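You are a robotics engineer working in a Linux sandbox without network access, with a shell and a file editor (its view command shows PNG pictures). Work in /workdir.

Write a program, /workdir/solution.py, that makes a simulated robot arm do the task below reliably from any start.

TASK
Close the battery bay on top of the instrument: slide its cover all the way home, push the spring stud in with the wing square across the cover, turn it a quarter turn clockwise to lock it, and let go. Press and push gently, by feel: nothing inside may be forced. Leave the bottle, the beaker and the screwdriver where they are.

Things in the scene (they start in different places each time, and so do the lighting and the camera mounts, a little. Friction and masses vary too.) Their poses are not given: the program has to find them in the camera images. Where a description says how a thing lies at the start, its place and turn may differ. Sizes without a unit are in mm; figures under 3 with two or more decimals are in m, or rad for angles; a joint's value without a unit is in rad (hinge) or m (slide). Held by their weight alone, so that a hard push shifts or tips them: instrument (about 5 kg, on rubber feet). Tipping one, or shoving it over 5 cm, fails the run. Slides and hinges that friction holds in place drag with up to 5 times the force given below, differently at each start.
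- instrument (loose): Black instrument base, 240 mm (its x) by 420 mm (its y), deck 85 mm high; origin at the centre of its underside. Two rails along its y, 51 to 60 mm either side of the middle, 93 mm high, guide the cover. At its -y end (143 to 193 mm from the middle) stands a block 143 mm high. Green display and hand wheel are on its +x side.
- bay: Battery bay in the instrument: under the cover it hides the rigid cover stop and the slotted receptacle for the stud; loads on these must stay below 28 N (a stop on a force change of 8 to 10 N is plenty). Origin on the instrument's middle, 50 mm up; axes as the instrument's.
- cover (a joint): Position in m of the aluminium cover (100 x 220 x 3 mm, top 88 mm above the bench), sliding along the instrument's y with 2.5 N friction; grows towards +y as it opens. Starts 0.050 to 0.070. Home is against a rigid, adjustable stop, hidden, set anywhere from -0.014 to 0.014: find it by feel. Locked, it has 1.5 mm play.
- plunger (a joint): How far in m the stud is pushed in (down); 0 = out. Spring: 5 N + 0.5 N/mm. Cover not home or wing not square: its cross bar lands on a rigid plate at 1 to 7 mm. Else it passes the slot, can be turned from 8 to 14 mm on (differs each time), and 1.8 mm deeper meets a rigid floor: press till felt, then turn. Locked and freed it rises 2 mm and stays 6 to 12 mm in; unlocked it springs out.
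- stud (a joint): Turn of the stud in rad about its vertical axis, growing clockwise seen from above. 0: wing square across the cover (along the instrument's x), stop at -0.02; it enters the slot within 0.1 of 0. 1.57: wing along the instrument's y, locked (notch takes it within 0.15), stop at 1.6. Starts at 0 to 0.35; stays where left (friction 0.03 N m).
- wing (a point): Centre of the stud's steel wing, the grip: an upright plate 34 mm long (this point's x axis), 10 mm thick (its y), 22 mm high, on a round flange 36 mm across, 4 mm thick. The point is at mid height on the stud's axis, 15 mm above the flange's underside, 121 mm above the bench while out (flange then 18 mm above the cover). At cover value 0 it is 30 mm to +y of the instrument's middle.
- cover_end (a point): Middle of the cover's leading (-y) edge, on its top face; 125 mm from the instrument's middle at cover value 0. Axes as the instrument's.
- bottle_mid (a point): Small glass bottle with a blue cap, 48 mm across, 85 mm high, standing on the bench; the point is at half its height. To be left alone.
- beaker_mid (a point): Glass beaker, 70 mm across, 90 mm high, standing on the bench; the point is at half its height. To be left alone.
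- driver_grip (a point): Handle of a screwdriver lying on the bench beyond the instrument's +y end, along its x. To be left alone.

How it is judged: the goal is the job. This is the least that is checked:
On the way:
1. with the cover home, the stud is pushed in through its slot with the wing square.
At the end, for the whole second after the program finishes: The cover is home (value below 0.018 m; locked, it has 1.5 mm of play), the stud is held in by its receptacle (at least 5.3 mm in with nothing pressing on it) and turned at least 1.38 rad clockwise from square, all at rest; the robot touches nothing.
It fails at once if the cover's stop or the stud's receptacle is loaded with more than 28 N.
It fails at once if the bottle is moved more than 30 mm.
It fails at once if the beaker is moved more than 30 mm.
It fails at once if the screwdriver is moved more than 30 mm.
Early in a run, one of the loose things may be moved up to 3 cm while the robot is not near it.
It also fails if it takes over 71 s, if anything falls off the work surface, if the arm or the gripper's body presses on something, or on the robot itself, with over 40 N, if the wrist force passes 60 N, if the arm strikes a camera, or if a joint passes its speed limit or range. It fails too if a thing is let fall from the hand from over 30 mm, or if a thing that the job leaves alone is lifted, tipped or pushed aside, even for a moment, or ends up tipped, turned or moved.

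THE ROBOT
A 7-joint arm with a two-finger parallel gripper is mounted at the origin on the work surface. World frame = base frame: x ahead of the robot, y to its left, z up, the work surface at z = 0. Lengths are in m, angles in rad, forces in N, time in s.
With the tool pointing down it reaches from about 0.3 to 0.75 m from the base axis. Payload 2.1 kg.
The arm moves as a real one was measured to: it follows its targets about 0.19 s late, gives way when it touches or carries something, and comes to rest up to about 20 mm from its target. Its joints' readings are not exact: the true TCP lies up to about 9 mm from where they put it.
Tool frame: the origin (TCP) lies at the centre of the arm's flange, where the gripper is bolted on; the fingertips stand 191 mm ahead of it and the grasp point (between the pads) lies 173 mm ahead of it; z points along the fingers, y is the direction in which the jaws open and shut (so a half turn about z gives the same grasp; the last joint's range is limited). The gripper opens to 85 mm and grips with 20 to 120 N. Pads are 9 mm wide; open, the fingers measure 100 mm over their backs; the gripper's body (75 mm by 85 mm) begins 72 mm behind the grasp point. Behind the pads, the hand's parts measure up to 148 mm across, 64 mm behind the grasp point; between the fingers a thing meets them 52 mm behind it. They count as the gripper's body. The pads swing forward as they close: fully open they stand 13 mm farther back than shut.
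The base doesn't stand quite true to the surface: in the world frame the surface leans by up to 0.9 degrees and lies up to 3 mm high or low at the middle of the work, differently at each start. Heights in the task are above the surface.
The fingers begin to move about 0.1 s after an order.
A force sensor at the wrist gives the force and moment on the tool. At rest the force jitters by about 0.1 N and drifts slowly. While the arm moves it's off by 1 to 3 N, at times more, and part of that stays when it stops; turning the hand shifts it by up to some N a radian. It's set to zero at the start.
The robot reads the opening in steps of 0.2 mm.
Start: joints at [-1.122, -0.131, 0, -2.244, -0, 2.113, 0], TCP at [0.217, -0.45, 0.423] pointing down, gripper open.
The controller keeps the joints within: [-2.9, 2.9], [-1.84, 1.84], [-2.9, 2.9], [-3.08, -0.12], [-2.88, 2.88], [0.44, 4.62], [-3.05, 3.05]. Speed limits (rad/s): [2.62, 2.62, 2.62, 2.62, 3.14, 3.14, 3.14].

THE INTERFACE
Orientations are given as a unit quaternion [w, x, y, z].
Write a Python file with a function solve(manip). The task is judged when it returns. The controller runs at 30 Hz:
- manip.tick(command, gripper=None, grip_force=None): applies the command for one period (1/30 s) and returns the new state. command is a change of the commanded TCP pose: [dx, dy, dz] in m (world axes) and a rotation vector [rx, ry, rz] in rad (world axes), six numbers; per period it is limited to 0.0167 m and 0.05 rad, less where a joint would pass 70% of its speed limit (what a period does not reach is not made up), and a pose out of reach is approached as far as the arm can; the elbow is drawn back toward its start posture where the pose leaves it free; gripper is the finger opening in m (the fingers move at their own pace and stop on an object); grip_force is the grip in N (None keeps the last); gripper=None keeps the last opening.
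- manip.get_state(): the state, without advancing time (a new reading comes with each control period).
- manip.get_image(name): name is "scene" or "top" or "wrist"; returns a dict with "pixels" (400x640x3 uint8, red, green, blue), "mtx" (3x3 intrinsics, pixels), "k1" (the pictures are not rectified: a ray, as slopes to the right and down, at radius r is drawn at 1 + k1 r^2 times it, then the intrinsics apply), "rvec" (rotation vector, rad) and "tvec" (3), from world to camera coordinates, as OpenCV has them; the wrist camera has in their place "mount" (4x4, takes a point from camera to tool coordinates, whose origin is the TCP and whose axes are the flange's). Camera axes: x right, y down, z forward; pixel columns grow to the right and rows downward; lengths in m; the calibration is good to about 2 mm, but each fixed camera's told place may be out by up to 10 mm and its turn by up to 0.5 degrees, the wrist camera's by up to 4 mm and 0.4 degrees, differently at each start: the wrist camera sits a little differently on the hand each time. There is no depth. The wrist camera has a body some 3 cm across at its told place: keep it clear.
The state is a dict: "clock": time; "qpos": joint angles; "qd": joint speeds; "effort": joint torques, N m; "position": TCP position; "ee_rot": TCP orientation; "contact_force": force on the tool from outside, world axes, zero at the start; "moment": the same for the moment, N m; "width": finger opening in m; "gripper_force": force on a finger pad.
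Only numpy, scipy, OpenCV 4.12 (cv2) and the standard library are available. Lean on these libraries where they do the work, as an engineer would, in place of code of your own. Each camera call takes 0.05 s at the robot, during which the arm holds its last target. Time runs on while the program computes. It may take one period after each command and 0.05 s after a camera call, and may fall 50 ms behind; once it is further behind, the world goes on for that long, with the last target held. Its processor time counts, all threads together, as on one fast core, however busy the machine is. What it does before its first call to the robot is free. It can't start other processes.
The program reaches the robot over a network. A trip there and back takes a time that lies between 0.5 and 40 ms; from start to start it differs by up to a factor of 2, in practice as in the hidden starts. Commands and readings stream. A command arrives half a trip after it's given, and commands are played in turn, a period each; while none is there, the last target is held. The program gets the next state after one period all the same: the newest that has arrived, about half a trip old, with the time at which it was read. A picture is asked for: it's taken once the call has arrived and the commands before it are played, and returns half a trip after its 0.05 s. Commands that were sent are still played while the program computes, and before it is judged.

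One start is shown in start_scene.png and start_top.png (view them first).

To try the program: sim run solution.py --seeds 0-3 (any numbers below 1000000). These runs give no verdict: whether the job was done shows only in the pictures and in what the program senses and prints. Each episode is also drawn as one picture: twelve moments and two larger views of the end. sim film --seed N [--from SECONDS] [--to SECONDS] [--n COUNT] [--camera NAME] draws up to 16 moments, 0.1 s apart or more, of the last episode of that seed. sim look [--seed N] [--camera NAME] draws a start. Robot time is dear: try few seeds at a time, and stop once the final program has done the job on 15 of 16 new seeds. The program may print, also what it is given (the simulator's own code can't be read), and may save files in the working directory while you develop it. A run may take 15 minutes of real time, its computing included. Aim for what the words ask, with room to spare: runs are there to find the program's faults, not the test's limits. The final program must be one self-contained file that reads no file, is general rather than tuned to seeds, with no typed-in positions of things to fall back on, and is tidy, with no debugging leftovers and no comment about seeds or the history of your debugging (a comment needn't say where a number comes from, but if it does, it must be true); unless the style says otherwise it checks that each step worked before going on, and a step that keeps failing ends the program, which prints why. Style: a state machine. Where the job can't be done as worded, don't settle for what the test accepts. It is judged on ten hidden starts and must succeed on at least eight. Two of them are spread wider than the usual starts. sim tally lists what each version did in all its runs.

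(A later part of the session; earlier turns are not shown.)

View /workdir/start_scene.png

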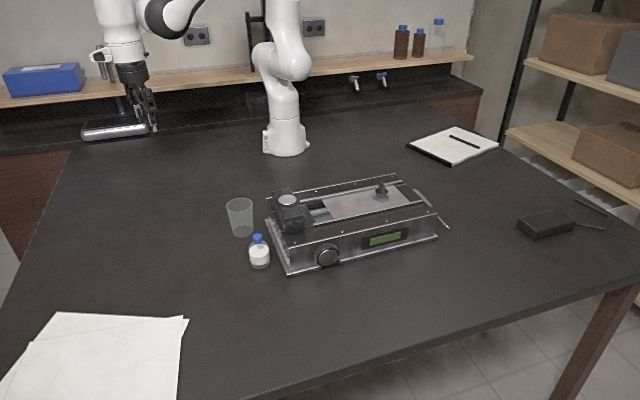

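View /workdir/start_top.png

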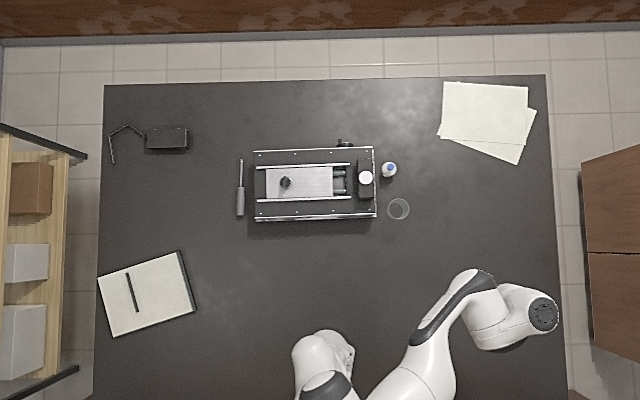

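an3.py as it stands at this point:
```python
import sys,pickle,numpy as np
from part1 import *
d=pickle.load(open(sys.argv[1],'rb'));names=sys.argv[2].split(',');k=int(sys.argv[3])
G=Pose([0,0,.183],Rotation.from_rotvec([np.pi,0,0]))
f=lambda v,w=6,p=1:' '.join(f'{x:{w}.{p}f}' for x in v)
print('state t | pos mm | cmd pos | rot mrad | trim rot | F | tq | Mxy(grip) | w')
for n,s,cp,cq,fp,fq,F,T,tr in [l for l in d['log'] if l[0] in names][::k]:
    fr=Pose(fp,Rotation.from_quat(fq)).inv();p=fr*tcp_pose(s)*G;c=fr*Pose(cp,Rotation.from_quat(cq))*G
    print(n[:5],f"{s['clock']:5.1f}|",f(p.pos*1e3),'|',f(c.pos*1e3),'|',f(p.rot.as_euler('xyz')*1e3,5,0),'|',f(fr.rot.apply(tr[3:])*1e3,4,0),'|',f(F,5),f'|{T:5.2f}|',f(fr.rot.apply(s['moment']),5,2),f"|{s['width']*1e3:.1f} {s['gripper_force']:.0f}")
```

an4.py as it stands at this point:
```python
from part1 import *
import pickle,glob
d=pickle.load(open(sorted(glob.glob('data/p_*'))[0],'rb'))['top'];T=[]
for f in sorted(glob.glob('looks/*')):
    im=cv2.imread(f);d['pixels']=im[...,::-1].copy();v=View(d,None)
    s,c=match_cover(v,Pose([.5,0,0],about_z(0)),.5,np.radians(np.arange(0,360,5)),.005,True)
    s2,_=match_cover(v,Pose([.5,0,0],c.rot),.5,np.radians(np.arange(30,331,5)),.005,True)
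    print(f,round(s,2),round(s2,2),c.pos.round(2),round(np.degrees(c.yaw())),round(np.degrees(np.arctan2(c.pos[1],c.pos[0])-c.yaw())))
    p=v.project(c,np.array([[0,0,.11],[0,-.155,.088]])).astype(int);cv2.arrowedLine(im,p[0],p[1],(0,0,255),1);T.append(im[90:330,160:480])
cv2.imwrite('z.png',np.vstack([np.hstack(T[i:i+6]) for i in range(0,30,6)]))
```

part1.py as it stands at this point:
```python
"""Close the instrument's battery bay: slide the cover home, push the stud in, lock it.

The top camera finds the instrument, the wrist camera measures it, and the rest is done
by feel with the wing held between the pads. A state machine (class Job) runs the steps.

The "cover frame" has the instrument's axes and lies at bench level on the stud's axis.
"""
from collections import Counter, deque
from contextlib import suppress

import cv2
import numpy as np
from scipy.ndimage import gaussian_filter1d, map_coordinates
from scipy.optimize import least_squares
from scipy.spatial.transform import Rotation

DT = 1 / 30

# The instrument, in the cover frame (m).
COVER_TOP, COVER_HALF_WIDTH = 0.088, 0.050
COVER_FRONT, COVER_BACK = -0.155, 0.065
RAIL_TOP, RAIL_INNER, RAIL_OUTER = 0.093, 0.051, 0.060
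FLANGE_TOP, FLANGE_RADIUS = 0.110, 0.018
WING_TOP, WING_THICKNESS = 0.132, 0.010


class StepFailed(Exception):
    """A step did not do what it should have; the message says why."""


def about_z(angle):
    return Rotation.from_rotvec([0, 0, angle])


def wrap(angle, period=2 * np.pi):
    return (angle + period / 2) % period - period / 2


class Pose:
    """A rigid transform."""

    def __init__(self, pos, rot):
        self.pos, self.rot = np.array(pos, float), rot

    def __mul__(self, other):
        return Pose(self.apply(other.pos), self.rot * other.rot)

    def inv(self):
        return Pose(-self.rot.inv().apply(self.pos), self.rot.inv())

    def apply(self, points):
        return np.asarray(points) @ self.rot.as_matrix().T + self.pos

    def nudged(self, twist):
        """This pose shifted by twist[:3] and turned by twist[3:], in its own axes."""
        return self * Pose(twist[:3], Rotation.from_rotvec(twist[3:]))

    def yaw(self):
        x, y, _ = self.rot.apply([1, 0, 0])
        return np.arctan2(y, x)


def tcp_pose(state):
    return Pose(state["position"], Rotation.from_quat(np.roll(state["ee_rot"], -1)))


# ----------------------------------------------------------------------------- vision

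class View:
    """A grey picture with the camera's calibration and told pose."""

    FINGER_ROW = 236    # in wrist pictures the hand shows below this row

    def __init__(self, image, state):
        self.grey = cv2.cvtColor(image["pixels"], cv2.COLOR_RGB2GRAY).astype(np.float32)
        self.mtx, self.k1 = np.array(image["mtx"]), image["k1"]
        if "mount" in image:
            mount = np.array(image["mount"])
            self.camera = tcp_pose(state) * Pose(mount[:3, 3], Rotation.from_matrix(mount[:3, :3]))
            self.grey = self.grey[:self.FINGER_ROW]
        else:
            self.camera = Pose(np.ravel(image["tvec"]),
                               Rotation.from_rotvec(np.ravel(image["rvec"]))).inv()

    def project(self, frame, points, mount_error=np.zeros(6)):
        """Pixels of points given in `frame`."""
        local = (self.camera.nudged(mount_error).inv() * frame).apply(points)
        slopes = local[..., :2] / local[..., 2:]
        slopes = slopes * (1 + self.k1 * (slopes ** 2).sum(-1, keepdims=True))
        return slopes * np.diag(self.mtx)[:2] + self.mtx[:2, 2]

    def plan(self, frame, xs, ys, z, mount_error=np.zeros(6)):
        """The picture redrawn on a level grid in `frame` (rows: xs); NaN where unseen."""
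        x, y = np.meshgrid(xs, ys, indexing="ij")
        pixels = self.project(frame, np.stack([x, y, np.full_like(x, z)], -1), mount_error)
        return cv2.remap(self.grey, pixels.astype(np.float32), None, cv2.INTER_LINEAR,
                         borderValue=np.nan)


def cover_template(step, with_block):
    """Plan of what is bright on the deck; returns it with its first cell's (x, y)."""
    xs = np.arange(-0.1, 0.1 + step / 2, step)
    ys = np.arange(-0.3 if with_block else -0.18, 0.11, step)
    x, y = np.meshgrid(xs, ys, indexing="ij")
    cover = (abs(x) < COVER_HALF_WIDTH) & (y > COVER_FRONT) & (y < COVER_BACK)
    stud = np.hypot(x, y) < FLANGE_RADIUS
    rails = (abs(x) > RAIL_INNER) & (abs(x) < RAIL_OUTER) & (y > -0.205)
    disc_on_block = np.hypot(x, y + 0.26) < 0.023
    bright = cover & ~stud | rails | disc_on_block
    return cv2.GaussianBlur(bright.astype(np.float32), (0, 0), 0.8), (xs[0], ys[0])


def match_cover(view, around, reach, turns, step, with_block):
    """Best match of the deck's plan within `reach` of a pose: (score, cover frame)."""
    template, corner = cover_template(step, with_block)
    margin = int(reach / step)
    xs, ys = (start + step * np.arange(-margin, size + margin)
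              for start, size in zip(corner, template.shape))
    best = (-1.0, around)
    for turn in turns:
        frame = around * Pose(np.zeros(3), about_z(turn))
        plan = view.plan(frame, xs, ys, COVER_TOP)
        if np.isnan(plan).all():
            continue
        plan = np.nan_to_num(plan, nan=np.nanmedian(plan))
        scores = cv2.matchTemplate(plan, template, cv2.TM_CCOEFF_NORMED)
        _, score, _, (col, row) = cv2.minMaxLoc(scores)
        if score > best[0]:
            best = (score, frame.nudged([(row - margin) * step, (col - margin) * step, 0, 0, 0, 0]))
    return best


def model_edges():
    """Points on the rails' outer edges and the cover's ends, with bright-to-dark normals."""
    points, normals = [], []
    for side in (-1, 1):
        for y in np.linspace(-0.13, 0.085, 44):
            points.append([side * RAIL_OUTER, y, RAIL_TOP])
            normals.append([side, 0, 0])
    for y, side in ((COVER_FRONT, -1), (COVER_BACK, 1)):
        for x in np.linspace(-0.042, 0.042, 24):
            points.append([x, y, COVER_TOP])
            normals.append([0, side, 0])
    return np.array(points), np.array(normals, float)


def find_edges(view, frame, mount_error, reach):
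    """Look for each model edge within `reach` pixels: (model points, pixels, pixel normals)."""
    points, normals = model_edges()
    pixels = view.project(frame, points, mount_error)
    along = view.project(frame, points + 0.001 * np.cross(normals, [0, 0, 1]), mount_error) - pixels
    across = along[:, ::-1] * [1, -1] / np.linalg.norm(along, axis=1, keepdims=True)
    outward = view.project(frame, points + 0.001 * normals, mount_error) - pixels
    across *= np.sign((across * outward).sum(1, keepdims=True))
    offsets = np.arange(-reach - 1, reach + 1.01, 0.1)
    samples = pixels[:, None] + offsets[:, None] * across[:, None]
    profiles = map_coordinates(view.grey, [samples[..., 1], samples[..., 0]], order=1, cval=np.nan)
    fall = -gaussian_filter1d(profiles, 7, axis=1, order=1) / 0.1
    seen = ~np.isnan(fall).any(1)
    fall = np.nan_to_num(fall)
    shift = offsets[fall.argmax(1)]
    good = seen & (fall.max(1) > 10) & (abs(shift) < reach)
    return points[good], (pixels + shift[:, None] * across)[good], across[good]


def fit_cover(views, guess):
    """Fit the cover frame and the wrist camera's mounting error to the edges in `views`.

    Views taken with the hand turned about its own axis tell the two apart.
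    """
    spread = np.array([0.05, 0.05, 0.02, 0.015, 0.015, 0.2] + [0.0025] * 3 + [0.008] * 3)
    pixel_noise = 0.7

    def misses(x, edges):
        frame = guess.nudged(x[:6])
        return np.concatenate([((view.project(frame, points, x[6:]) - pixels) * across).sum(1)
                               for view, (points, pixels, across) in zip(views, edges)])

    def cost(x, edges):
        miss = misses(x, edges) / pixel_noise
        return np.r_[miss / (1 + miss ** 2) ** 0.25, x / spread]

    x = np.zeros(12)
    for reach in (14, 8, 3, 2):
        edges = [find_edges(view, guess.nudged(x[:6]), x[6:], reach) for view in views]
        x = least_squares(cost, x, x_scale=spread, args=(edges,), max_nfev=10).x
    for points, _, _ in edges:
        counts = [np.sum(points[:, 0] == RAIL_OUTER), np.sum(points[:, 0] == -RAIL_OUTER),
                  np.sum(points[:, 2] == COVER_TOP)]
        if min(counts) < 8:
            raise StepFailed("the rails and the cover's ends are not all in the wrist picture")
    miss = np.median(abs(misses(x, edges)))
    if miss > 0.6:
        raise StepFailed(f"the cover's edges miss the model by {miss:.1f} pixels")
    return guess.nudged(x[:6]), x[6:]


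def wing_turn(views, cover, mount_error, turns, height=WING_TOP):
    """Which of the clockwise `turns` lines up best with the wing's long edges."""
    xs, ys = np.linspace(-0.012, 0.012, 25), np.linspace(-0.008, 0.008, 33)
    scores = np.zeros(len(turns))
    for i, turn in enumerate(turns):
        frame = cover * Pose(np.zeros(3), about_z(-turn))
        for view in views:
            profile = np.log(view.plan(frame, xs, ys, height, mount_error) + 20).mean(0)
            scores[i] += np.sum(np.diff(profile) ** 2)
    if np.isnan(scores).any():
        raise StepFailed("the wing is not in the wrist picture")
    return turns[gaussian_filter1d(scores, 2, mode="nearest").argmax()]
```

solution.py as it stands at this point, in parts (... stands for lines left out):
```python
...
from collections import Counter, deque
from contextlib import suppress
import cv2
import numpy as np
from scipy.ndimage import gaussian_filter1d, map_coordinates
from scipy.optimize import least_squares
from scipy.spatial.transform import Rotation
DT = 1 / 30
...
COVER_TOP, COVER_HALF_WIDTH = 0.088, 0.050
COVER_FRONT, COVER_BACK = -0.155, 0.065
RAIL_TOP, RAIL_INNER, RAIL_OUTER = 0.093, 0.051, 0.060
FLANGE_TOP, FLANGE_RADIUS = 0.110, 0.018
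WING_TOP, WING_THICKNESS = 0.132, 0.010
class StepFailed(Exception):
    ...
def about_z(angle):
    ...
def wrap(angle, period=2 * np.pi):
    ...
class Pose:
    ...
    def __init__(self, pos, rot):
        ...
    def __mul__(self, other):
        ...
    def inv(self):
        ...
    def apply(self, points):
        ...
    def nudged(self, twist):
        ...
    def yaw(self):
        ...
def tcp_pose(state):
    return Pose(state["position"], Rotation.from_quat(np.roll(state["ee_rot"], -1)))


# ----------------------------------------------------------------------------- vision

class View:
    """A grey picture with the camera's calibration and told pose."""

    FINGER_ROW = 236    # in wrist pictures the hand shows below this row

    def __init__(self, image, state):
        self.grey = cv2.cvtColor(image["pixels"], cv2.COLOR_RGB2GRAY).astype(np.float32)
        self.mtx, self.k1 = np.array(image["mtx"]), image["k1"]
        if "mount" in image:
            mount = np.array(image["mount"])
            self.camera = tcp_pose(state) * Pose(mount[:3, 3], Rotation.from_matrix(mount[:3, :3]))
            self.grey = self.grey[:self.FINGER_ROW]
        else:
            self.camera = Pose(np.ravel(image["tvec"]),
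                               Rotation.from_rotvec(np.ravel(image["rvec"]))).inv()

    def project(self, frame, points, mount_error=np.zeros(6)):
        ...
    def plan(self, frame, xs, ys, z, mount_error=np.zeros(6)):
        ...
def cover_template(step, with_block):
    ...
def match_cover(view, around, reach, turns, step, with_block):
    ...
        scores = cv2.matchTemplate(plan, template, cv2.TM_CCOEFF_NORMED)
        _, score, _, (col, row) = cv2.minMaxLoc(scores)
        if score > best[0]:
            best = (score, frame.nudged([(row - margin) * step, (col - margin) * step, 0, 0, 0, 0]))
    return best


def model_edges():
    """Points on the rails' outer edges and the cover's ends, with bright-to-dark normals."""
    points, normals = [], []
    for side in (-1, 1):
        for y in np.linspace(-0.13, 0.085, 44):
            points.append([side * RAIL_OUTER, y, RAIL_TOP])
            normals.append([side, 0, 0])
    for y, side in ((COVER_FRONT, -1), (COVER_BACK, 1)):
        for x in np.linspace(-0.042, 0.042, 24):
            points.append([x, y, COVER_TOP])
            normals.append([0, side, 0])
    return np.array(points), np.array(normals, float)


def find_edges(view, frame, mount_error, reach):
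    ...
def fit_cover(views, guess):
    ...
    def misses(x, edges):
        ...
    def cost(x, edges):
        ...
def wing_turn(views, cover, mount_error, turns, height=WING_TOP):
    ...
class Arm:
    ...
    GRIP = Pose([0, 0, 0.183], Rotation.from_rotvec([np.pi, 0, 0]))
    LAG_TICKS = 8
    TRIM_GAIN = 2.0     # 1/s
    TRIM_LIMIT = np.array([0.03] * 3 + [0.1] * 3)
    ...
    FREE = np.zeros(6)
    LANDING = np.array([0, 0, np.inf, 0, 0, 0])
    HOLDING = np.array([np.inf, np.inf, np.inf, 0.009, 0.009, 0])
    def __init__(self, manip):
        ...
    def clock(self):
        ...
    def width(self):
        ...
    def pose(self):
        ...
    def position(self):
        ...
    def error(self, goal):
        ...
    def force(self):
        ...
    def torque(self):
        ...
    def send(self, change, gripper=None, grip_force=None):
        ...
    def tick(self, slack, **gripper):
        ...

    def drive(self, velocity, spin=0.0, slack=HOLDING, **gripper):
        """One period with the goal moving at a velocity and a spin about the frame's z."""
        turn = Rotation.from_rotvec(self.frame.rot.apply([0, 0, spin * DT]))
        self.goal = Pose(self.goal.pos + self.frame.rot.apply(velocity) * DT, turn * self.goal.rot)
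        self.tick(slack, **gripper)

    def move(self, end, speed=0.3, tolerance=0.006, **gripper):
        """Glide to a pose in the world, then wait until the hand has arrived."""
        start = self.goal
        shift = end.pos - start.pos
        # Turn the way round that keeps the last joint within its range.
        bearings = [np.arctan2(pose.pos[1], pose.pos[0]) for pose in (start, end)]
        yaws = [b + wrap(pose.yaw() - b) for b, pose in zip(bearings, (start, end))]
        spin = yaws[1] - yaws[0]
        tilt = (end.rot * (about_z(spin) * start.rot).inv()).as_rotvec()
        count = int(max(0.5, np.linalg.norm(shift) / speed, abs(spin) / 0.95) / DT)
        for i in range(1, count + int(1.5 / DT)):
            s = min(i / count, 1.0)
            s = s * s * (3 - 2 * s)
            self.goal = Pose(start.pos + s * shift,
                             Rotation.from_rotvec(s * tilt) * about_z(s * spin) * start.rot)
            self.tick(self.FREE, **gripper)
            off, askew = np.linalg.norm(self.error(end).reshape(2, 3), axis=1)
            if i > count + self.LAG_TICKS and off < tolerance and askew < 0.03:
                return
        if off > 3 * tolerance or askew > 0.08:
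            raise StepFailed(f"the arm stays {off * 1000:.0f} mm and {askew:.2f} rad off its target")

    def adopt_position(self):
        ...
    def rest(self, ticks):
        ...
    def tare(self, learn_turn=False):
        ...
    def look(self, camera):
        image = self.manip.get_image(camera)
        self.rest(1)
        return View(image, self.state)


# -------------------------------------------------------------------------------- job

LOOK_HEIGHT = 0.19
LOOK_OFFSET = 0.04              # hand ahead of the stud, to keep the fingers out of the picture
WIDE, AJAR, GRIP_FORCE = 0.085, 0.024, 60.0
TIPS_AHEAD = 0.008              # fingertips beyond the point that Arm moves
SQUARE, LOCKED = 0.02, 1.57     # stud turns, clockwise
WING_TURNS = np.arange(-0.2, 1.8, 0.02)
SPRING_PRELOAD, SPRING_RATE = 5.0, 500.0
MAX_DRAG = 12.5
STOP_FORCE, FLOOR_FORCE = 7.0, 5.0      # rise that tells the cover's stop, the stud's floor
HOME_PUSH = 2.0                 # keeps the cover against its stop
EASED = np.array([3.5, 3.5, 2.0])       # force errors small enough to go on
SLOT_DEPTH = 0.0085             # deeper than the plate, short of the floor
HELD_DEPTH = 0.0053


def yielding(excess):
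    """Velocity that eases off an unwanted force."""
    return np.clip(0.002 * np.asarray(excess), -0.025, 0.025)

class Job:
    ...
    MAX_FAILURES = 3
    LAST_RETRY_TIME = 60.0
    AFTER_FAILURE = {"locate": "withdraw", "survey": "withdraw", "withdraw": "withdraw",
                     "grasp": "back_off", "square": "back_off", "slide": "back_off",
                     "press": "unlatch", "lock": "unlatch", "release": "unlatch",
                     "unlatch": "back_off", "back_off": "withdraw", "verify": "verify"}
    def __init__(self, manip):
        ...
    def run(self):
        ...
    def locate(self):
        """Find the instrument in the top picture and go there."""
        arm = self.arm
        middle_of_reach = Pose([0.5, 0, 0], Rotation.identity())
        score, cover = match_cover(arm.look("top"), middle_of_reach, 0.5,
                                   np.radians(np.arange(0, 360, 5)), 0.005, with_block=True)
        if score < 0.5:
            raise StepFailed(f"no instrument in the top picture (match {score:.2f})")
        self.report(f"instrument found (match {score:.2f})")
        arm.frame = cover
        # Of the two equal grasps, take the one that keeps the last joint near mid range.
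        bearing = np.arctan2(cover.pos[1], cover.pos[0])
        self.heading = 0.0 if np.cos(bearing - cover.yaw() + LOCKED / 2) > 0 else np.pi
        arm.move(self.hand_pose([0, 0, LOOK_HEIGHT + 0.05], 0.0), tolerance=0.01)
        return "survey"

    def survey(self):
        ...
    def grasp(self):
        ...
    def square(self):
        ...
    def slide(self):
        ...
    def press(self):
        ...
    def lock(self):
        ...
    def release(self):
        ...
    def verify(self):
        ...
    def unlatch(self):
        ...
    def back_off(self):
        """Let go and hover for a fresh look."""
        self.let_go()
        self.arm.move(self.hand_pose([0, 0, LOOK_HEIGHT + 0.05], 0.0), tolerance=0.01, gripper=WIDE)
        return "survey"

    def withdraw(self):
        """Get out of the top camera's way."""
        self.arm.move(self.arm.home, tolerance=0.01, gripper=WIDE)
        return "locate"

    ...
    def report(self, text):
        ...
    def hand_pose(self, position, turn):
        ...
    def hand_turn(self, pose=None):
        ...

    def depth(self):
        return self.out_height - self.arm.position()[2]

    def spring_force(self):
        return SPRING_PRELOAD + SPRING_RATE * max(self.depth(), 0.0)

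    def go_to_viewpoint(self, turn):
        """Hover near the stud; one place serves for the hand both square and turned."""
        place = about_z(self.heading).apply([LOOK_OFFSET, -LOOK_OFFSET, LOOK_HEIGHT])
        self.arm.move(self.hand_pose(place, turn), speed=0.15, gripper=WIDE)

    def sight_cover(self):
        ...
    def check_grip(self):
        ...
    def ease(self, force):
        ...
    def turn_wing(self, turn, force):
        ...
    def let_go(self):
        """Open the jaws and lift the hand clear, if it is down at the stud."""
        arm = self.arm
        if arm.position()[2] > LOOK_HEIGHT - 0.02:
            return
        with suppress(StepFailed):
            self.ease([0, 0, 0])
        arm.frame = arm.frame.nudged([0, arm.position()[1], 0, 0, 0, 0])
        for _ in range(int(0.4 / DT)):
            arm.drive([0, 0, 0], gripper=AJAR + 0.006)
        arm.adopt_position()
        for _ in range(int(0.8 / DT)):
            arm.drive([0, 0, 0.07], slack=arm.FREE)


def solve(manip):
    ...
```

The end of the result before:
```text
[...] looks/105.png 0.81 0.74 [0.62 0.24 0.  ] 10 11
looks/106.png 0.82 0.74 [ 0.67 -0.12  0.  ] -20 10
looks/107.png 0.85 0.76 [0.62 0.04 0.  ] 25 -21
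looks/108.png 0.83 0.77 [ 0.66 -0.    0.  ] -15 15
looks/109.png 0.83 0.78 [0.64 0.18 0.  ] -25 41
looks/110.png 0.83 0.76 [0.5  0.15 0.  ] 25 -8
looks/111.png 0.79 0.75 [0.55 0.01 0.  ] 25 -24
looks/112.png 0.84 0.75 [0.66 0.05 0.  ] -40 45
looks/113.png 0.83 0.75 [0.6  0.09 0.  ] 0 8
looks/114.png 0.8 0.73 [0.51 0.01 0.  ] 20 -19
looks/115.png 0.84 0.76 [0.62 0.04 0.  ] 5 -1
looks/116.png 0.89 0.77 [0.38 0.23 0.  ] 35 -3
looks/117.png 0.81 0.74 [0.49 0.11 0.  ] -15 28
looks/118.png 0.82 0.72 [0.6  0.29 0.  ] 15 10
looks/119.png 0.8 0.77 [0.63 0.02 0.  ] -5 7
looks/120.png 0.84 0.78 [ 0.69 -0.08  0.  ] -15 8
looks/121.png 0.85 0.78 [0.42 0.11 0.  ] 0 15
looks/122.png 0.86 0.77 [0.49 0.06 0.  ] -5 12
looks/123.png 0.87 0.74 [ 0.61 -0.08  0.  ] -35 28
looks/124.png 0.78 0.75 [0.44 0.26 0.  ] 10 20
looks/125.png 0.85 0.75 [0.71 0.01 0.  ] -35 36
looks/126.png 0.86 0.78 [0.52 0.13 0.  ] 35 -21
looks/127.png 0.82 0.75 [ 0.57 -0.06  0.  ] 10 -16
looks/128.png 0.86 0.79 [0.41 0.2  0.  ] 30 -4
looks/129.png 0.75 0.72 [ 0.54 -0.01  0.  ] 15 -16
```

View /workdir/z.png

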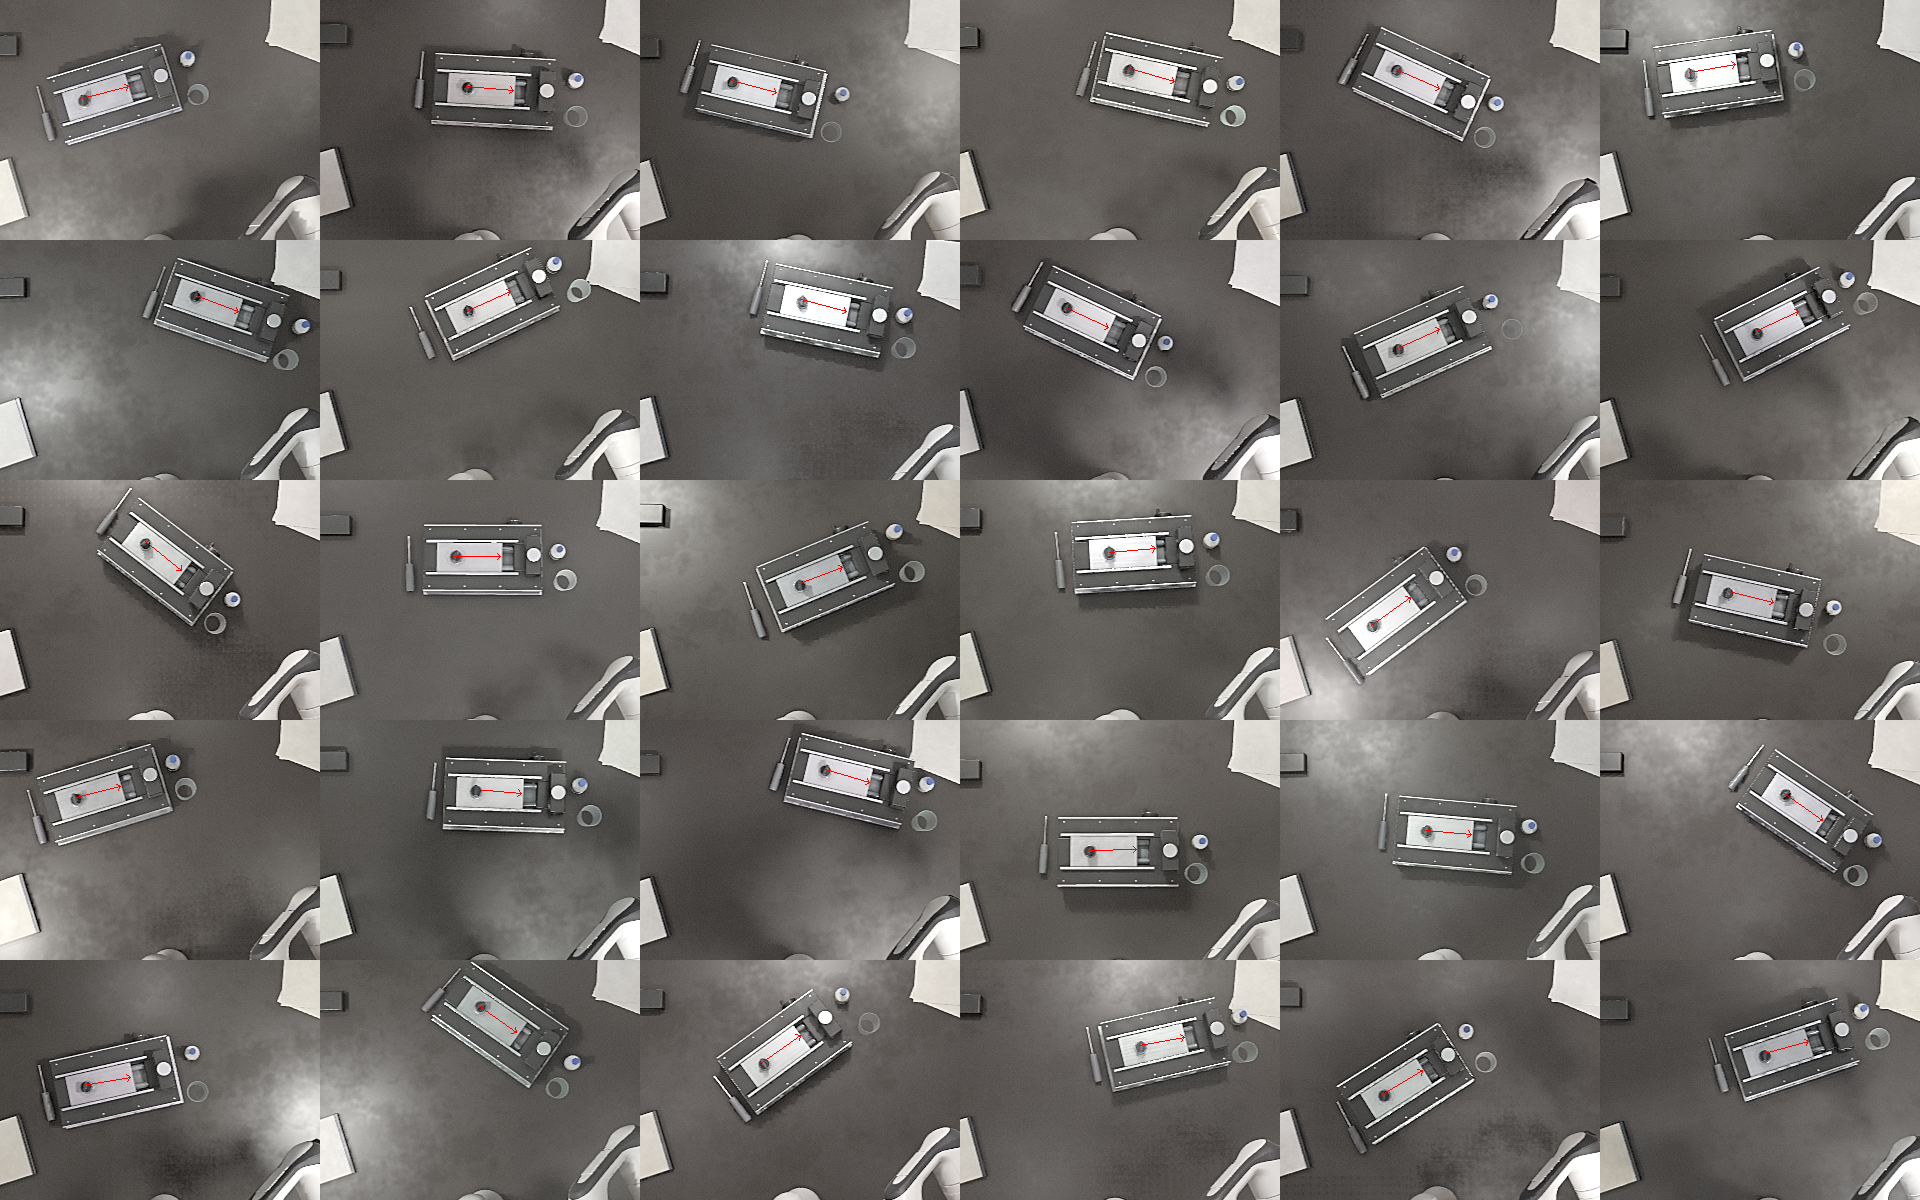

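```bash
cd /workdir; python3 an3.py data/r_1799215773244510401.pkl release 4; python3 - <<'E'
def rep(a,b):
    global s
    assert a in s,a
    s=s.replace(a,b)
s=open('part1.py').read()
rep('''    FINGER_ROW = 236    # in wrist pictures the hand shows below this row

''','')
rep('''            self.grey = self.grey[:self.FINGER_ROW]
''','''            # Blank out the wide open hand: left finger, right finger, palm.
            self.grey[236:, :255] = self.grey[236:, 365:] = self.grey[315:] = np.nan
''')
rep('''def model_edges():''','''def stud_end(view, cover):
    """The cover looks much the same end for end: put the frame where the dark stud is."""
    other = cover.nudged([0, COVER_FRONT + COVER_BACK, 0, 0, 0, np.pi])
    patch = np.linspace(-0.012, 0.012, 9)
    return min(cover, other, key=lambda frame: view.plan(frame, patch, patch, FLANGE_TOP).mean())


def model_edges():''')
open('part1.py','w').write(s)
s=open('part2.py').read()
rep('''        score, cover = match_cover(arm.look("top"), middle_of_reach, 0.5,''','''        view = arm.look("top")
        score, cover = match_cover(view, middle_of_reach, 0.5,''')
rep('''        arm.frame = cover
''','''        arm.frame = cover = stud_end(view, cover)
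''')
rep('''        arm.move(self.hand_pose([0, 0, LOOK_HEIGHT + 0.05], 0.0), tolerance=0.01)
''','''        self.hover([0, 0, FIRST_LOOK_HEIGHT], 0.0, speed=0.3)
''')
rep('''        self.arm.move(self.hand_pose([0, 0, LOOK_HEIGHT + 0.05], 0.0), tolerance=0.01, gripper=WIDE)
''','''        self.hover([0, 0, FIRST_LOOK_HEIGHT], 0.0)
''')
rep('''    def go_to_viewpoint(self, turn):''','''    def hover(self, position, turn, speed=0.15):
        """Go with open jaws as near to a place above the instrument as the arm easily reaches."""
        pose = self.hand_pose(position, turn)
        pose.pos[:2] *= min(1.0, EASY_REACH / np.linalg.norm(pose.pos[:2]))
        self.arm.move(pose, speed, gripper=WIDE)

    def go_to_viewpoint(self, turn):''')
rep('''        place = about_z(self.heading).apply([LOOK_OFFSET, -LOOK_OFFSET, LOOK_HEIGHT])
        self.arm.move(self.hand_pose(place, turn), speed=0.15, gripper=WIDE)
''','''        self.hover(about_z(self.heading).apply([LOOK_OFFSET, -LOOK_OFFSET, LOOK_HEIGHT]), turn)
''')
rep("LOOK_HEIGHT = 0.19\n","FIRST_LOOK_HEIGHT, LOOK_HEIGHT, EASY_REACH = 0.24, 0.19, 0.73\n")
rep("tolerance=0.006, **gripper","tolerance=0.008, **gripper")
rep("self.arm.home, tolerance=0.01, gripper","self.arm.home, gripper")
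rep("gripper=AJAR + 0.006","gripper=CLEAR")
rep("WIDE, AJAR, GRIP_FORCE = 0.085, 0.024, 60.0","WIDE, CLEAR, AJAR = 0.085, 0.05, 0.024    # jaw openings\nGRIP_FORCE = 60.0")
open('part2.py','w').write(s)
s=open('an4.py').read()
rep("    print(f,","""    fl=c.nudged([0,-.09,0,0,0,np.pi]);pa=np.linspace(-.012,.012,9)
    vv=View(d,None);q=v.project(c,np.array([0,-.045,.088])).astype(int);cv2.circle(vv.grey,q,45,80,-1)
    s3,_=match_cover(vv,Pose([.5,0,0],c.rot),.5,np.radians(np.arange(0,360,5)),.005,True)
    print(f,round(s3,2),[round(float(v.plan(k,pa,pa,.11).mean())) for k in (c,fl)],stud_end(v,c) is c,""")
open('an4.py','w').write(s)
E
python3 an4.py | cut -c1-60; cat part1.py part2.py > solution.py; cat solution.py dbg.py > test.py; sim run test.py --seeds 125;  sim run test.py --seeds 116; sim run test.py --seeds 129
```

```text
state t | pos mm | cmd pos | rot mrad | trim rot | F | tq | Mxy(grip) | w
relea  28.8|   -0.1  -49.4  103.4 |  -12.9  -41.7   82.2 |     9   -14 -1558 |   -4   22  -16 |  -0.2   0.5  16.7 | 0.14|  0.58  0.14  0.14 |7.1 63
relea  29.0|   -0.1  -49.4  103.4 |  -12.9  -41.6   85.6 |     9   -14 -1563 |   -3   23  -18 |  -0.0   0.5  16.5 | 0.14|  0.57  0.12  0.14 |7.1 63
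relea  29.1|    0.0  -49.4  103.6 |  -12.9  -41.5   88.9 |     9   -14 -1566 |   -3   23  -20 |   0.0   0.5  15.4 | 0.14|  0.60  0.10  0.15 |7.1 63
relea  29.2|    0.1  -49.4  103.6 |  -12.9  -41.3   92.2 |     9   -14 -1568 |   -2   24  -21 |   0.1   0.6  13.8 | 0.14|  0.62  0.10  0.14 |7.1 63
relea  29.4|    0.0  -49.4  103.8 |  -12.9  -41.1   95.6 |     9   -14 -1569 |   -1   24  -21 |   0.2   0.5  12.2 | 0.13|  0.54 -0.03  0.15 |7.1 63
relea  29.5|   -0.0  -49.5  105.1 |  -12.8  -41.0   98.7 |    10   -14 -1569 |    0   25  -21 |   0.7   0.4  11.4 | 0.14|  0.45 -0.18  0.14 |7.1 63
relea  29.6|   -0.1  -49.5  107.3 |  -12.5  -41.0  101.5 |    10   -15 -1569 |    1   26  -22 |   1.1   0.1  10.4 | 0.14|  0.33 -0.35  0.14 |7.1 63
relea  29.8|   -0.2  -49.5  107.6 |  -11.9  -41.1  103.5 |    10   -15 -1569 |    2   27  -22 |   3.3  -1.4   4.6 | 0.13| -0.12 -1.00  0.15 |7.1 62
relea  29.9|   -0.2  -49.4  107.5 |  -10.9  -41.6  104.3 |    10   -15 -1569 |    3   28  -22 |   3.9  -1.8   3.3 | 0.13| -0.11 -1.03  0.14 |7.1 62
relea  30.0|   -0.2  -49.4  107.6 |   -9.8  -42.1  105.2 |    10   -15 -1569 |    4   28  -22 |   3.9  -1.8   3.5 | 0.12| -0.12 -1.03  0.14 |7.1 62
relea  30.2|   -0.3  -49.5  107.6 |   -8.8  -42.6  106.1 |    10   -14 -1569 |    5   29  -23 |   4.1  -1.9   3.1 | 0.13| -0.21 -1.17  0.15 |7.1 62
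relea  30.3|   -0.2  -49.5  107.7 |   -7.6  -43.2  106.6 |    10   -14 -1569 |    6   30  -23 |   4.6  -2.3   1.0 | 0.13| -0.32 -1.38  0.14 |7.1 61
relea  30.4|   -0.2  -49.5  107.7 |   -6.3  -43.8  106.5 |     9   -14 -1569 |    7   31  -23 |   5.0  -2.5  -0.9 | 0.12| -0.25 -1.38  0.15 |7.1 61
relea  30.6|   -0.1  -49.6  107.7 |   -5.0  -44.4  106.3 |     6   -13 -1569 |    8   31  -23 |   4.8  -2.1  -0.7 | 0.12|  0.02 -1.29  0.14 |7.1 61
relea  30.7|   -0.1  -49.7  107.7 |   -3.8  -44.9  106.2 |     4   -11 -1569 |    8   31  -24 |   4.2  -1.3  -0.1 | 0.12|  0.10 -1.14  0.14 |7.1 61
relea  30.8|    0.0  -49.7  107.7 |   -2.8  -45.1  106.3 |     2   -10 -1569 |    9   31  -24 |   3.7  -0.8   0.3 | 0.12|  0.17 -1.01  0.15 |7.1 61
relea  31.0|    0.1   -0.1  107.8 |   -2.5    4.5  106.3 |    -0   -10 -1569 |    9   31  -24 |   3.1  -0.6   0.6 | 0.13|  0.20 -0.93  0.14 |7.1 61
relea  31.1|   -4.1    0.8  107.0 |   -2.5    4.5  106.3 |   -14    -3 -1574 |    9   31  -24 |  -0.6  -2.1   3.6 | 0.05| -0.52  1.95  0.01 |24.2 4
relea  31.2|   -7.0    0.7  106.9 |   -2.5    4.5  106.3 |   -21     1 -1577 |    8   28  -22 |  -4.6  -0.9   6.4 | 0.01|  0.04  0.83  0.02 |29.9 2
relea  31.4|   -7.0    0.8  106.9 |   -2.6    4.5  113.3 |   -21     1 -1577 |    8   23  -21 |  -2.8  -0.5   5.1 | 0.01| -0.00  0.82  0.01 |30.0 3
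relea  31.5|   -6.9    0.7  107.2 |   -2.6    4.5  122.6 |   -21     1 -1577 |    8   18  -19 |  -2.7  -0.5   4.0 | 0.01|  0.04  0.05  0.01 |30.0 0
relea  31.6|   -5.0    0.0  109.6 |   -2.8    4.6  132.6 |   -17    -1 -1576 |    8   13  -17 |   0.1  -0.0  -0.3 |-0.00|  0.03 -0.06 -0.01 |30.0 0
relea  31.8|   -3.6   -0.9  116.3 |   -3.5    4.9  144.0 |   -13    -3 -1576 |    8    8  -16 |   0.4  -0.1  -0.5 |-0.00|  0.03 -0.05  0.00 |30.0 0
relea  31.9|   -3.4   -1.5  127.2 |   -4.5    5.4  155.7 |   -10    -5 -1577 |    9    5  -14 |   0.2  -0.1  -1.0 | 0.01|  0.03 -0.04 -0.00 |30.0 0
relea  32.0|   -3.9   -1.5  139.8 |   -5.4    6.0  166.8 |    -7    -6 -1579 |   11    3  -12 |   0.1  -0.1  -0.9 |-0.00|  0.03 -0.03 -0.01 |30.0 0
looks/100.png 0.67 [92, 201] True 0.84 0.75 [0.53 0.26 0.  ]
looks/101.png 0.67 [62, 189] True 0.83 0.77 [0.57 0.05 0.  ]
looks/102.png 0.68 [86, 226] True 0.84 0.79 [0.59 0.23 0.  ]
looks/103.png 0.66 [86, 232] True 0.83 0.77 [ 0.63 -0.03  0.
looks/104.png 0.64 [85, 220] True 0.84 0.78 [0.63 0.15 0.  ]
looks/105.png 0.66 [134, 255] True 0.81 0.74 [0.62 0.24 0.  
looks/106.png 0.63 [56, 182] True 0.82 0.74 [ 0.67 -0.12  0.
looks/107.png 0.68 [82, 229] True 0.85 0.76 [0.62 0.04 0.  ]
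looks/108.png 0.69 [151, 255] True 0.83 0.77 [ 0.66 -0.    0
looks/109.png 0.64 [63, 218] True 0.83 0.78 [0.64 0.18 0.  ]
looks/110.png 0.66 [69, 202] True 0.83 0.76 [0.5  0.15 0.  ]
looks/111.png 0.66 [83, 218] True 0.79 0.75 [0.55 0.01 0.  ]
looks/112.png 0.68 [104, 213] True 0.84 0.75 [0.66 0.05 0.  
looks/113.png 0.67 [89, 207] True 0.83 0.75 [0.6  0.09 0.  ]
looks/114.png 0.73 [87, 181] True 0.8 0.73 [0.51 0.01 0.  ] 
looks/115.png 0.69 [99, 249] True 0.84 0.76 [0.62 0.04 0.  ]
looks/116.png 0.69 [119, 239] True 0.89 0.77 [0.38 0.23 0.  
looks/117.png 0.68 [93, 190] True 0.81 0.74 [0.49 0.11 0.  ]
looks/118.png 0.63 [81, 185] True 0.82 0.72 [0.6  0.29 0.  ]
looks/119.png 0.67 [78, 212] True 0.8 0.77 [0.63 0.02 0.  ] 
looks/120.png 0.65 [82, 221] True 0.84 0.78 [ 0.69 -0.08  0.
looks/121.png 0.7 [73, 205] True 0.85 0.78 [0.42 0.11 0.  ] 
looks/122.png 0.62 [106, 215] True 0.86 0.77 [0.49 0.06 0.  
looks/123.png 0.66 [85, 203] True 0.87 0.74 [ 0.61 -0.08  0.
looks/124.png 0.64 [78, 192] True 0.78 0.75 [0.44 0.26 0.  ]
looks/125.png 0.63 [87, 184] True 0.85 0.75 [0.71 0.01 0.  ]
looks/126.png 0.66 [99, 234] True 0.86 0.78 [0.52 0.13 0.  ]
looks/127.png 0.7 [119, 228] True 0.82 0.75 [ 0.57 -0.06  0.
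looks/128.png 0.69 [73, 192] True 0.86 0.79 [0.41 0.2  0.  ]
looks/129.png 0.68 [70, 173] True 0.75 0.72 [ 0.54 -0.01  0.
seed 125: ran (34.13 s, 0.5 s of it while the program computed)
  peaks (forces smoothed over 0.04 s; joint_speed as a share of its limit): {'wrist_N': 17.39, 'joint_speed': 0.43}
  printed:
      0.1 s  instrument found (match 0.86)
      8.0 s  stud at [ 0.691 -0.01 ], turned 0.28 rad
     13.1 s  wing held
     14.4 s  wing square (0.034 rad)
     20.1 s  cover home after 46 mm, drag 9.4 N
     25.2 s  stud on its floor, 11.1 mm in
     28.5 s  stud turned to 1.56 rad
     30.6 s  stud stays 6.6 mm in
     32.7 s  locked: the wing is seen at 1.56 rad
      grasp    Fmin [-1.6 -1.  -0.5] Fmax [1.2 0.8 2.8] T 0.04 end [ -0.6   1.4 122.6] tilt 25 w 7.1
      square   Fmin [-1.5 -1.8  0.5] Fmax [-1.  -0.7  1.4] T 0.07 end [ -0.6   1.5 122.6] tilt 6 w 7.1
      slide    Fmin [-1.6 -1.5 -1.5] Fmax [ 2.6 16.8  0.6] T 0.12 end [ -1.4 -43.5 121.3] tilt 26 w 7.1
      press    Fmin [-3.6  0.2  0.3] Fmax [ 0.8  5.5 15.1] T 0.09 end [ -1.3 -42.7 110.2] tilt 17 w 7.1
      lock     Fmin [-4.2 -0.4 12.1] Fmax [ 1.8  2.4 17.1] T 0.08 end [ -2.2 -42.1 110.3] tilt 22 w 7.1
      release  Fmin [-0.6 -1.1 -0.6] Fmax [ 2.   1.7 13.9] T 0.07 end [ -5.3  -0.  153.5] tilt 13 w 50.0
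    data/r_1799216269981769620.pkl
seed 125 drawn, picture: /workdir/pics/film_13_125.png
1 run
seed 116: ran (33.17 s, 0.64 s of it while the program computed)
  peaks (forces smoothed over 0.04 s; joint_speed as a share of its limit): {'wrist_N': 18.74, 'joint_speed': 0.44}
  printed:
      0.1 s  instrument found (match 0.90)
      7.7 s  stud at [0.376 0.21 ], turned 0.22 rad
     13.3 s  wing held
     14.5 s  wing square (0.035 rad)
     19.9 s  cover home after 68 mm, drag 5.2 N
     25.0 s  stud on its floor, 13.0 mm in
     28.4 s  stud turned to 1.56 rad
     29.7 s  stud stays 8.9 mm in
     31.8 s  locked: the wing is seen at 1.56 rad
      grasp    Fmin [-3.2 -0.9 -0.7] Fmax [1.1 1.4 3.7] T 0.05 end [  1.2   1.5 123.3] tilt 42 w 7.1
      square   Fmin [-3.1 -0.8 -1. ] Fmax [-0.1  0.7  2.4] T 0.15 end [  0.9   1.6 123.3] tilt 4 w 7.1
      slide    Fmin [-1.8 -0.5 -4.6] Fmax [ 2.8 13.1  1.6] T 0.16 end [ -0.5 -65.8 120.9] tilt 12 w 7.1
      press    Fmin [-2.6  2.3 -0.1] Fmax [ 0.2  5.4 16.5] T 0.15 end [ -0.8 -64.7 107.8] tilt 16 w 7.1
      lock     Fmin [-3.4  0.3 14.1] Fmax [ 2.3  2.8 19.1] T 0.18 end [ -0.8 -63.8 107.9] tilt 16 w 7.1
      release  Fmin [-5.6 -1.6 -0.6] Fmax [ 3.8  1.7 14. ] T 0.17 end [ -8.5   0.7 147.6] tilt 33 w 50.0
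    data/r_1799216371641847224.pkl
seed 116 drawn, picture: /workdir/pics/film_14_116.png
1 run
seed 129: ran (34.09 s, 0.55 s of it while the program computed)
  peaks (forces smoothed over 0.04 s; joint_speed as a share of its limit): {'wrist_N': 19.21, 'joint_speed': 0.45}
  printed:
      0.1 s  instrument found (match 0.75)
      7.5 s  stud at [ 0.556 -0.009], turned 0.28 rad
     13.2 s  wing held
     14.5 s  wing square (0.034 rad)
     19.6 s  cover home after 56 mm, drag 5.2 N
     25.6 s  stud on its floor, 14.3 mm in
     29.0 s  stud turned to 1.56 rad
     30.7 s  stud stays 10.0 mm in
     32.8 s  locked: the wing is seen at 1.56 rad
      grasp    Fmin [-1.5 -0.9 -0.8] Fmax [1.  1.2 3.5] T 0.03 end [  2.4   1.5 123.9] tilt 39 w 7.1
      square   Fmin [-1.4 -0.4  0.1] Fmax [-0.4  1.1  0.8] T 0.13 end [  2.4   1.7 123.9] tilt 3 w 7.1
      slide    Fmin [-2.1  0.  -4.5] Fmax [ 4.  12.5  1.4] T 0.15 end [  1.  -53.5 122.4] tilt 17 w 7.1
      press    Fmin [-2.2  2.1  1.4] Fmax [ 1.   5.4 17. ] T 0.11 end [  0.8 -52.4 108.1] tilt 13 w 7.1
      lock     Fmin [-3.1 -0.1 13.3] Fmax [ 1.6  3.2 19.2] T 0.15 end [  0.2 -51.8 108.1] tilt 19 w 7.1
      release  Fmin [-4.3 -2.  -0.9] Fmax [ 3.3  0.5 15.6] T 0.15 end [ -4.9   0.8 148.4] tilt 20 w 50.0
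    data/r_1799216457071324258.pkl
seed 129 drawn, picture: /workdir/pics/film_15_129.png
1 run
```

```bash
cd /workdir; python3 - <<'E'
def rep(a,b):
    global s
    assert a in s,a
    s=s.replace(a,b)
s=open('part1.py').read()
rep('''def cover_template(''','''def detail(plan, step):
    """Drop broad changes of brightness, so that plain bright patches don't match."""
    return cv2.GaussianBlur(plan, (0, 0), 0.8) - cv2.GaussianBlur(plan, (0, 0), 0.02 / step)


def cover_template(''')
rep("return cv2.GaussianBlur(bright.astype(np.float32), (0, 0), 0.8), (xs[0], ys[0])","return detail(bright.astype(np.float32), step), (xs[0], ys[0])")
rep("plan = np.nan_to_num(plan, nan=np.nanmedian(plan))","plan = detail(np.nan_to_num(plan, nan=np.nanmedian(plan)), step)")
open('part1.py','w').write(s)
s=open('part2.py').read()
rep('''        for _ in range(int(0.4 / DT)):
            arm.drive([0, 0, 0], gripper=CLEAR)
        arm.adopt_position()
        for _ in range(int(0.8 / DT)):
''','''        # The jaws answer sooner than the arm, so they are open before it rises.
        for _ in range(int(0.1 / DT)):
            arm.drive([0, 0, 0], gripper=CLEAR)
        arm.adopt_position()
        for _ in range(int(0.9 / DT)):
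''')
rep("HELD_DEPTH = 0.0053","HELD_DEPTH = 0.004              # a locked stud stays deeper than this, a free one comes right out")
open('part2.py','w').write(s)
E
sed -i 's/cv2.circle(vv.grey,q,45,80,-1)/vv.grey[max(q[1]-60,0):q[1]+60,q[0]-75:q[0]+90]=np.nan/' an4.py; python3 an4.py | cut -c1-70
cat > an5.py <<'E'
from part1 import *
import pickle,glob
for f in sorted(glob.glob('data/r_*'))[1:]:
    d=pickle.load(open(f,'rb'));V=[View(v[1],v[2]) for v in d['views']]
    l=[l for l in d['log'] if l[0]=='grasp'][0];c=Pose(l[4],Rotation.from_quat(l[5]));o=[]
    for v in (V[1],V[3]):
        s,k=match_cover(v,c.nudged([.03,.02,0,0,0,.1]),.07,np.radians(np.arange(-14,15,2)),.0025,False);o+=[round(s,2),((c.inv()*k).pos[:2]*1e3).round()]
    try:
        cv,m=fit_cover([V[3],V[2]],k); o+=[((c.inv()*cv).pos*1e3).round(1),(m*1e3).round(), [wing_turn([v],cv,m,np.arange(-.2,1.8,.02)).round(2) for v in (V[3],V[2])]]
    except StepFailed as e:o.append(e)
    print(*o)
E
python3 an5.py
```

```text
looks/100.png 0.48 [92, 201] True 0.77 0.59 [0.53 0.26 0.  ] 15 11
looks/101.png 0.53 [62, 189] True 0.8 0.61 [0.57 0.05 0.  ] -5 10
looks/102.png 0.5 [86, 226] True 0.78 0.61 [0.59 0.23 0.  ] -15 36
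looks/103.png 0.47 [82, 231] True 0.71 0.59 [ 0.63 -0.02  0.  ] -15 13
looks/104.png 0.49 [85, 220] True 0.81 0.62 [0.63 0.15 0.  ] -25 38
looks/105.png 0.5 [122, 255] True 0.75 0.51 [0.62 0.24 0.  ] 10 11
looks/106.png 0.46 [56, 182] True 0.74 0.58 [ 0.67 -0.12  0.  ] -20 10
looks/107.png 0.48 [76, 228] True 0.78 0.62 [0.62 0.05 0.  ] 25 -21
looks/108.png 0.5 [130, 255] True 0.74 0.58 [ 0.65 -0.    0.  ] -10 10
looks/109.png 0.52 [63, 218] True 0.8 0.6 [0.64 0.18 0.  ] -25 41
looks/110.png 0.51 [69, 202] True 0.79 0.58 [0.5  0.15 0.  ] 25 -8
looks/111.png 0.48 [60, 215] True 0.69 0.61 [0.55 0.02 0.  ] 25 -23
looks/112.png 0.49 [104, 213] True 0.79 0.63 [0.66 0.05 0.  ] -40 45
looks/113.png 0.48 [89, 207] True 0.78 0.59 [0.6  0.09 0.  ] 0 8
looks/114.png 0.49 [87, 181] True 0.71 0.55 [0.51 0.01 0.  ] 20 -19
looks/115.png 0.45 [99, 249] True 0.75 0.54 [0.62 0.04 0.  ] 5 -1
looks/116.png 0.48 [119, 239] True 0.86 0.63 [0.38 0.23 0.  ] 35 -3
looks/117.png 0.46 [93, 190] True 0.74 0.57 [0.49 0.11 0.  ] -15 28
looks/118.png 0.47 [81, 185] True 0.79 0.57 [0.6  0.29 0.  ] 15 10
looks/119.png 0.51 [78, 212] True 0.65 0.56 [0.63 0.02 0.  ] -5 7
looks/120.png 0.52 [82, 221] True 0.76 0.59 [ 0.69 -0.08  0.  ] -15 8
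looks/121.png 0.47 [73, 205] True 0.83 0.64 [0.42 0.11 0.  ] 0 15
looks/122.png 0.46 [106, 215] True 0.79 0.61 [0.49 0.06 0.  ] -5 12
looks/123.png 0.47 [85, 203] True 0.85 0.62 [ 0.61 -0.08  0.  ] -35 28
looks/124.png 0.46 [72, 192] True 0.72 0.55 [0.45 0.25 0.  ] 10 20
looks/125.png 0.48 [87, 184] True 0.8 0.59 [0.71 0.01 0.  ] -35 36
looks/126.png 0.47 [99, 234] True 0.85 0.65 [0.52 0.13 0.  ] 35 -21
looks/127.png 0.46 [119, 228] True 0.73 0.56 [ 0.57 -0.06  0.  ] 10 -1
looks/128.png 0.51 [73, 192] True 0.83 0.65 [0.41 0.2  0.  ] 30 -4
looks/129.png 0.51 [70, 173] True 0.64 0.56 [ 0.54 -0.01  0.  ] 15 -16
0.71 [ 7. -2.] 0.85 [ 5. -2.] [0.3 0.1 0.1] [ 6. -3. -1. -1. -5. -6.] [np.float64(0.16), np.float64(0.16)]
0.74 [7. 0.] 0.84 [5. 0.] [-0.1  0.1  0.1] [ 1. -4. -1. -4. -2. -1.] [np.float64(0.32), np.float64(0.32)]
0.76 [5. 0.] 0.84 [2. 0.] [ 0.  -0.1  0.1] [ 1. -2. -0. -1. -3. -2.] [np.float64(0.22), np.float64(0.22)]
0.79 [-0.  0.] 0.85 [-0.  0.] [ 0.2 -0.1 -0. ] [  3.   0.   0.  -5. -10.  -5.] [np.float64(0.14), np.float64(0.14)]
0.72 [5. 0.] 0.87 [2. 0.] [-0.6  0.2 -0.1] [ 3. -0. -0.  0. -4. -3.] [np.float64(0.12), np.float64(0.12)]
0.76 [2. 0.] 0.87 [2. 0.] [ 0.3 -0.   0.1] [ 3. -2. -1. -3. -3. -3.] [np.float64(0.16), np.float64(0.14)]
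0.8 [5. 0.] 0.87 [2. 0.] [-0.1  0.2  0.2] [ 2. -1. -0.  0. -4. -2.] [np.float64(0.28), np.float64(0.28)]
0.79 [-0. -2.] 0.79 [-3. -2.] [ 0.2 -0.   0.1] [  5.  -1.  -0. -12.  -4.  -5.] [np.float64(0.22), np.float64(0.22)]
0.74 [ 5. -2.] 0.83 [ 5. -2.] [0.6 0.  0.2] [ 4. -3. -1.  1. -3. -4.] [np.float64(0.28), np.float64(0.3)]
```

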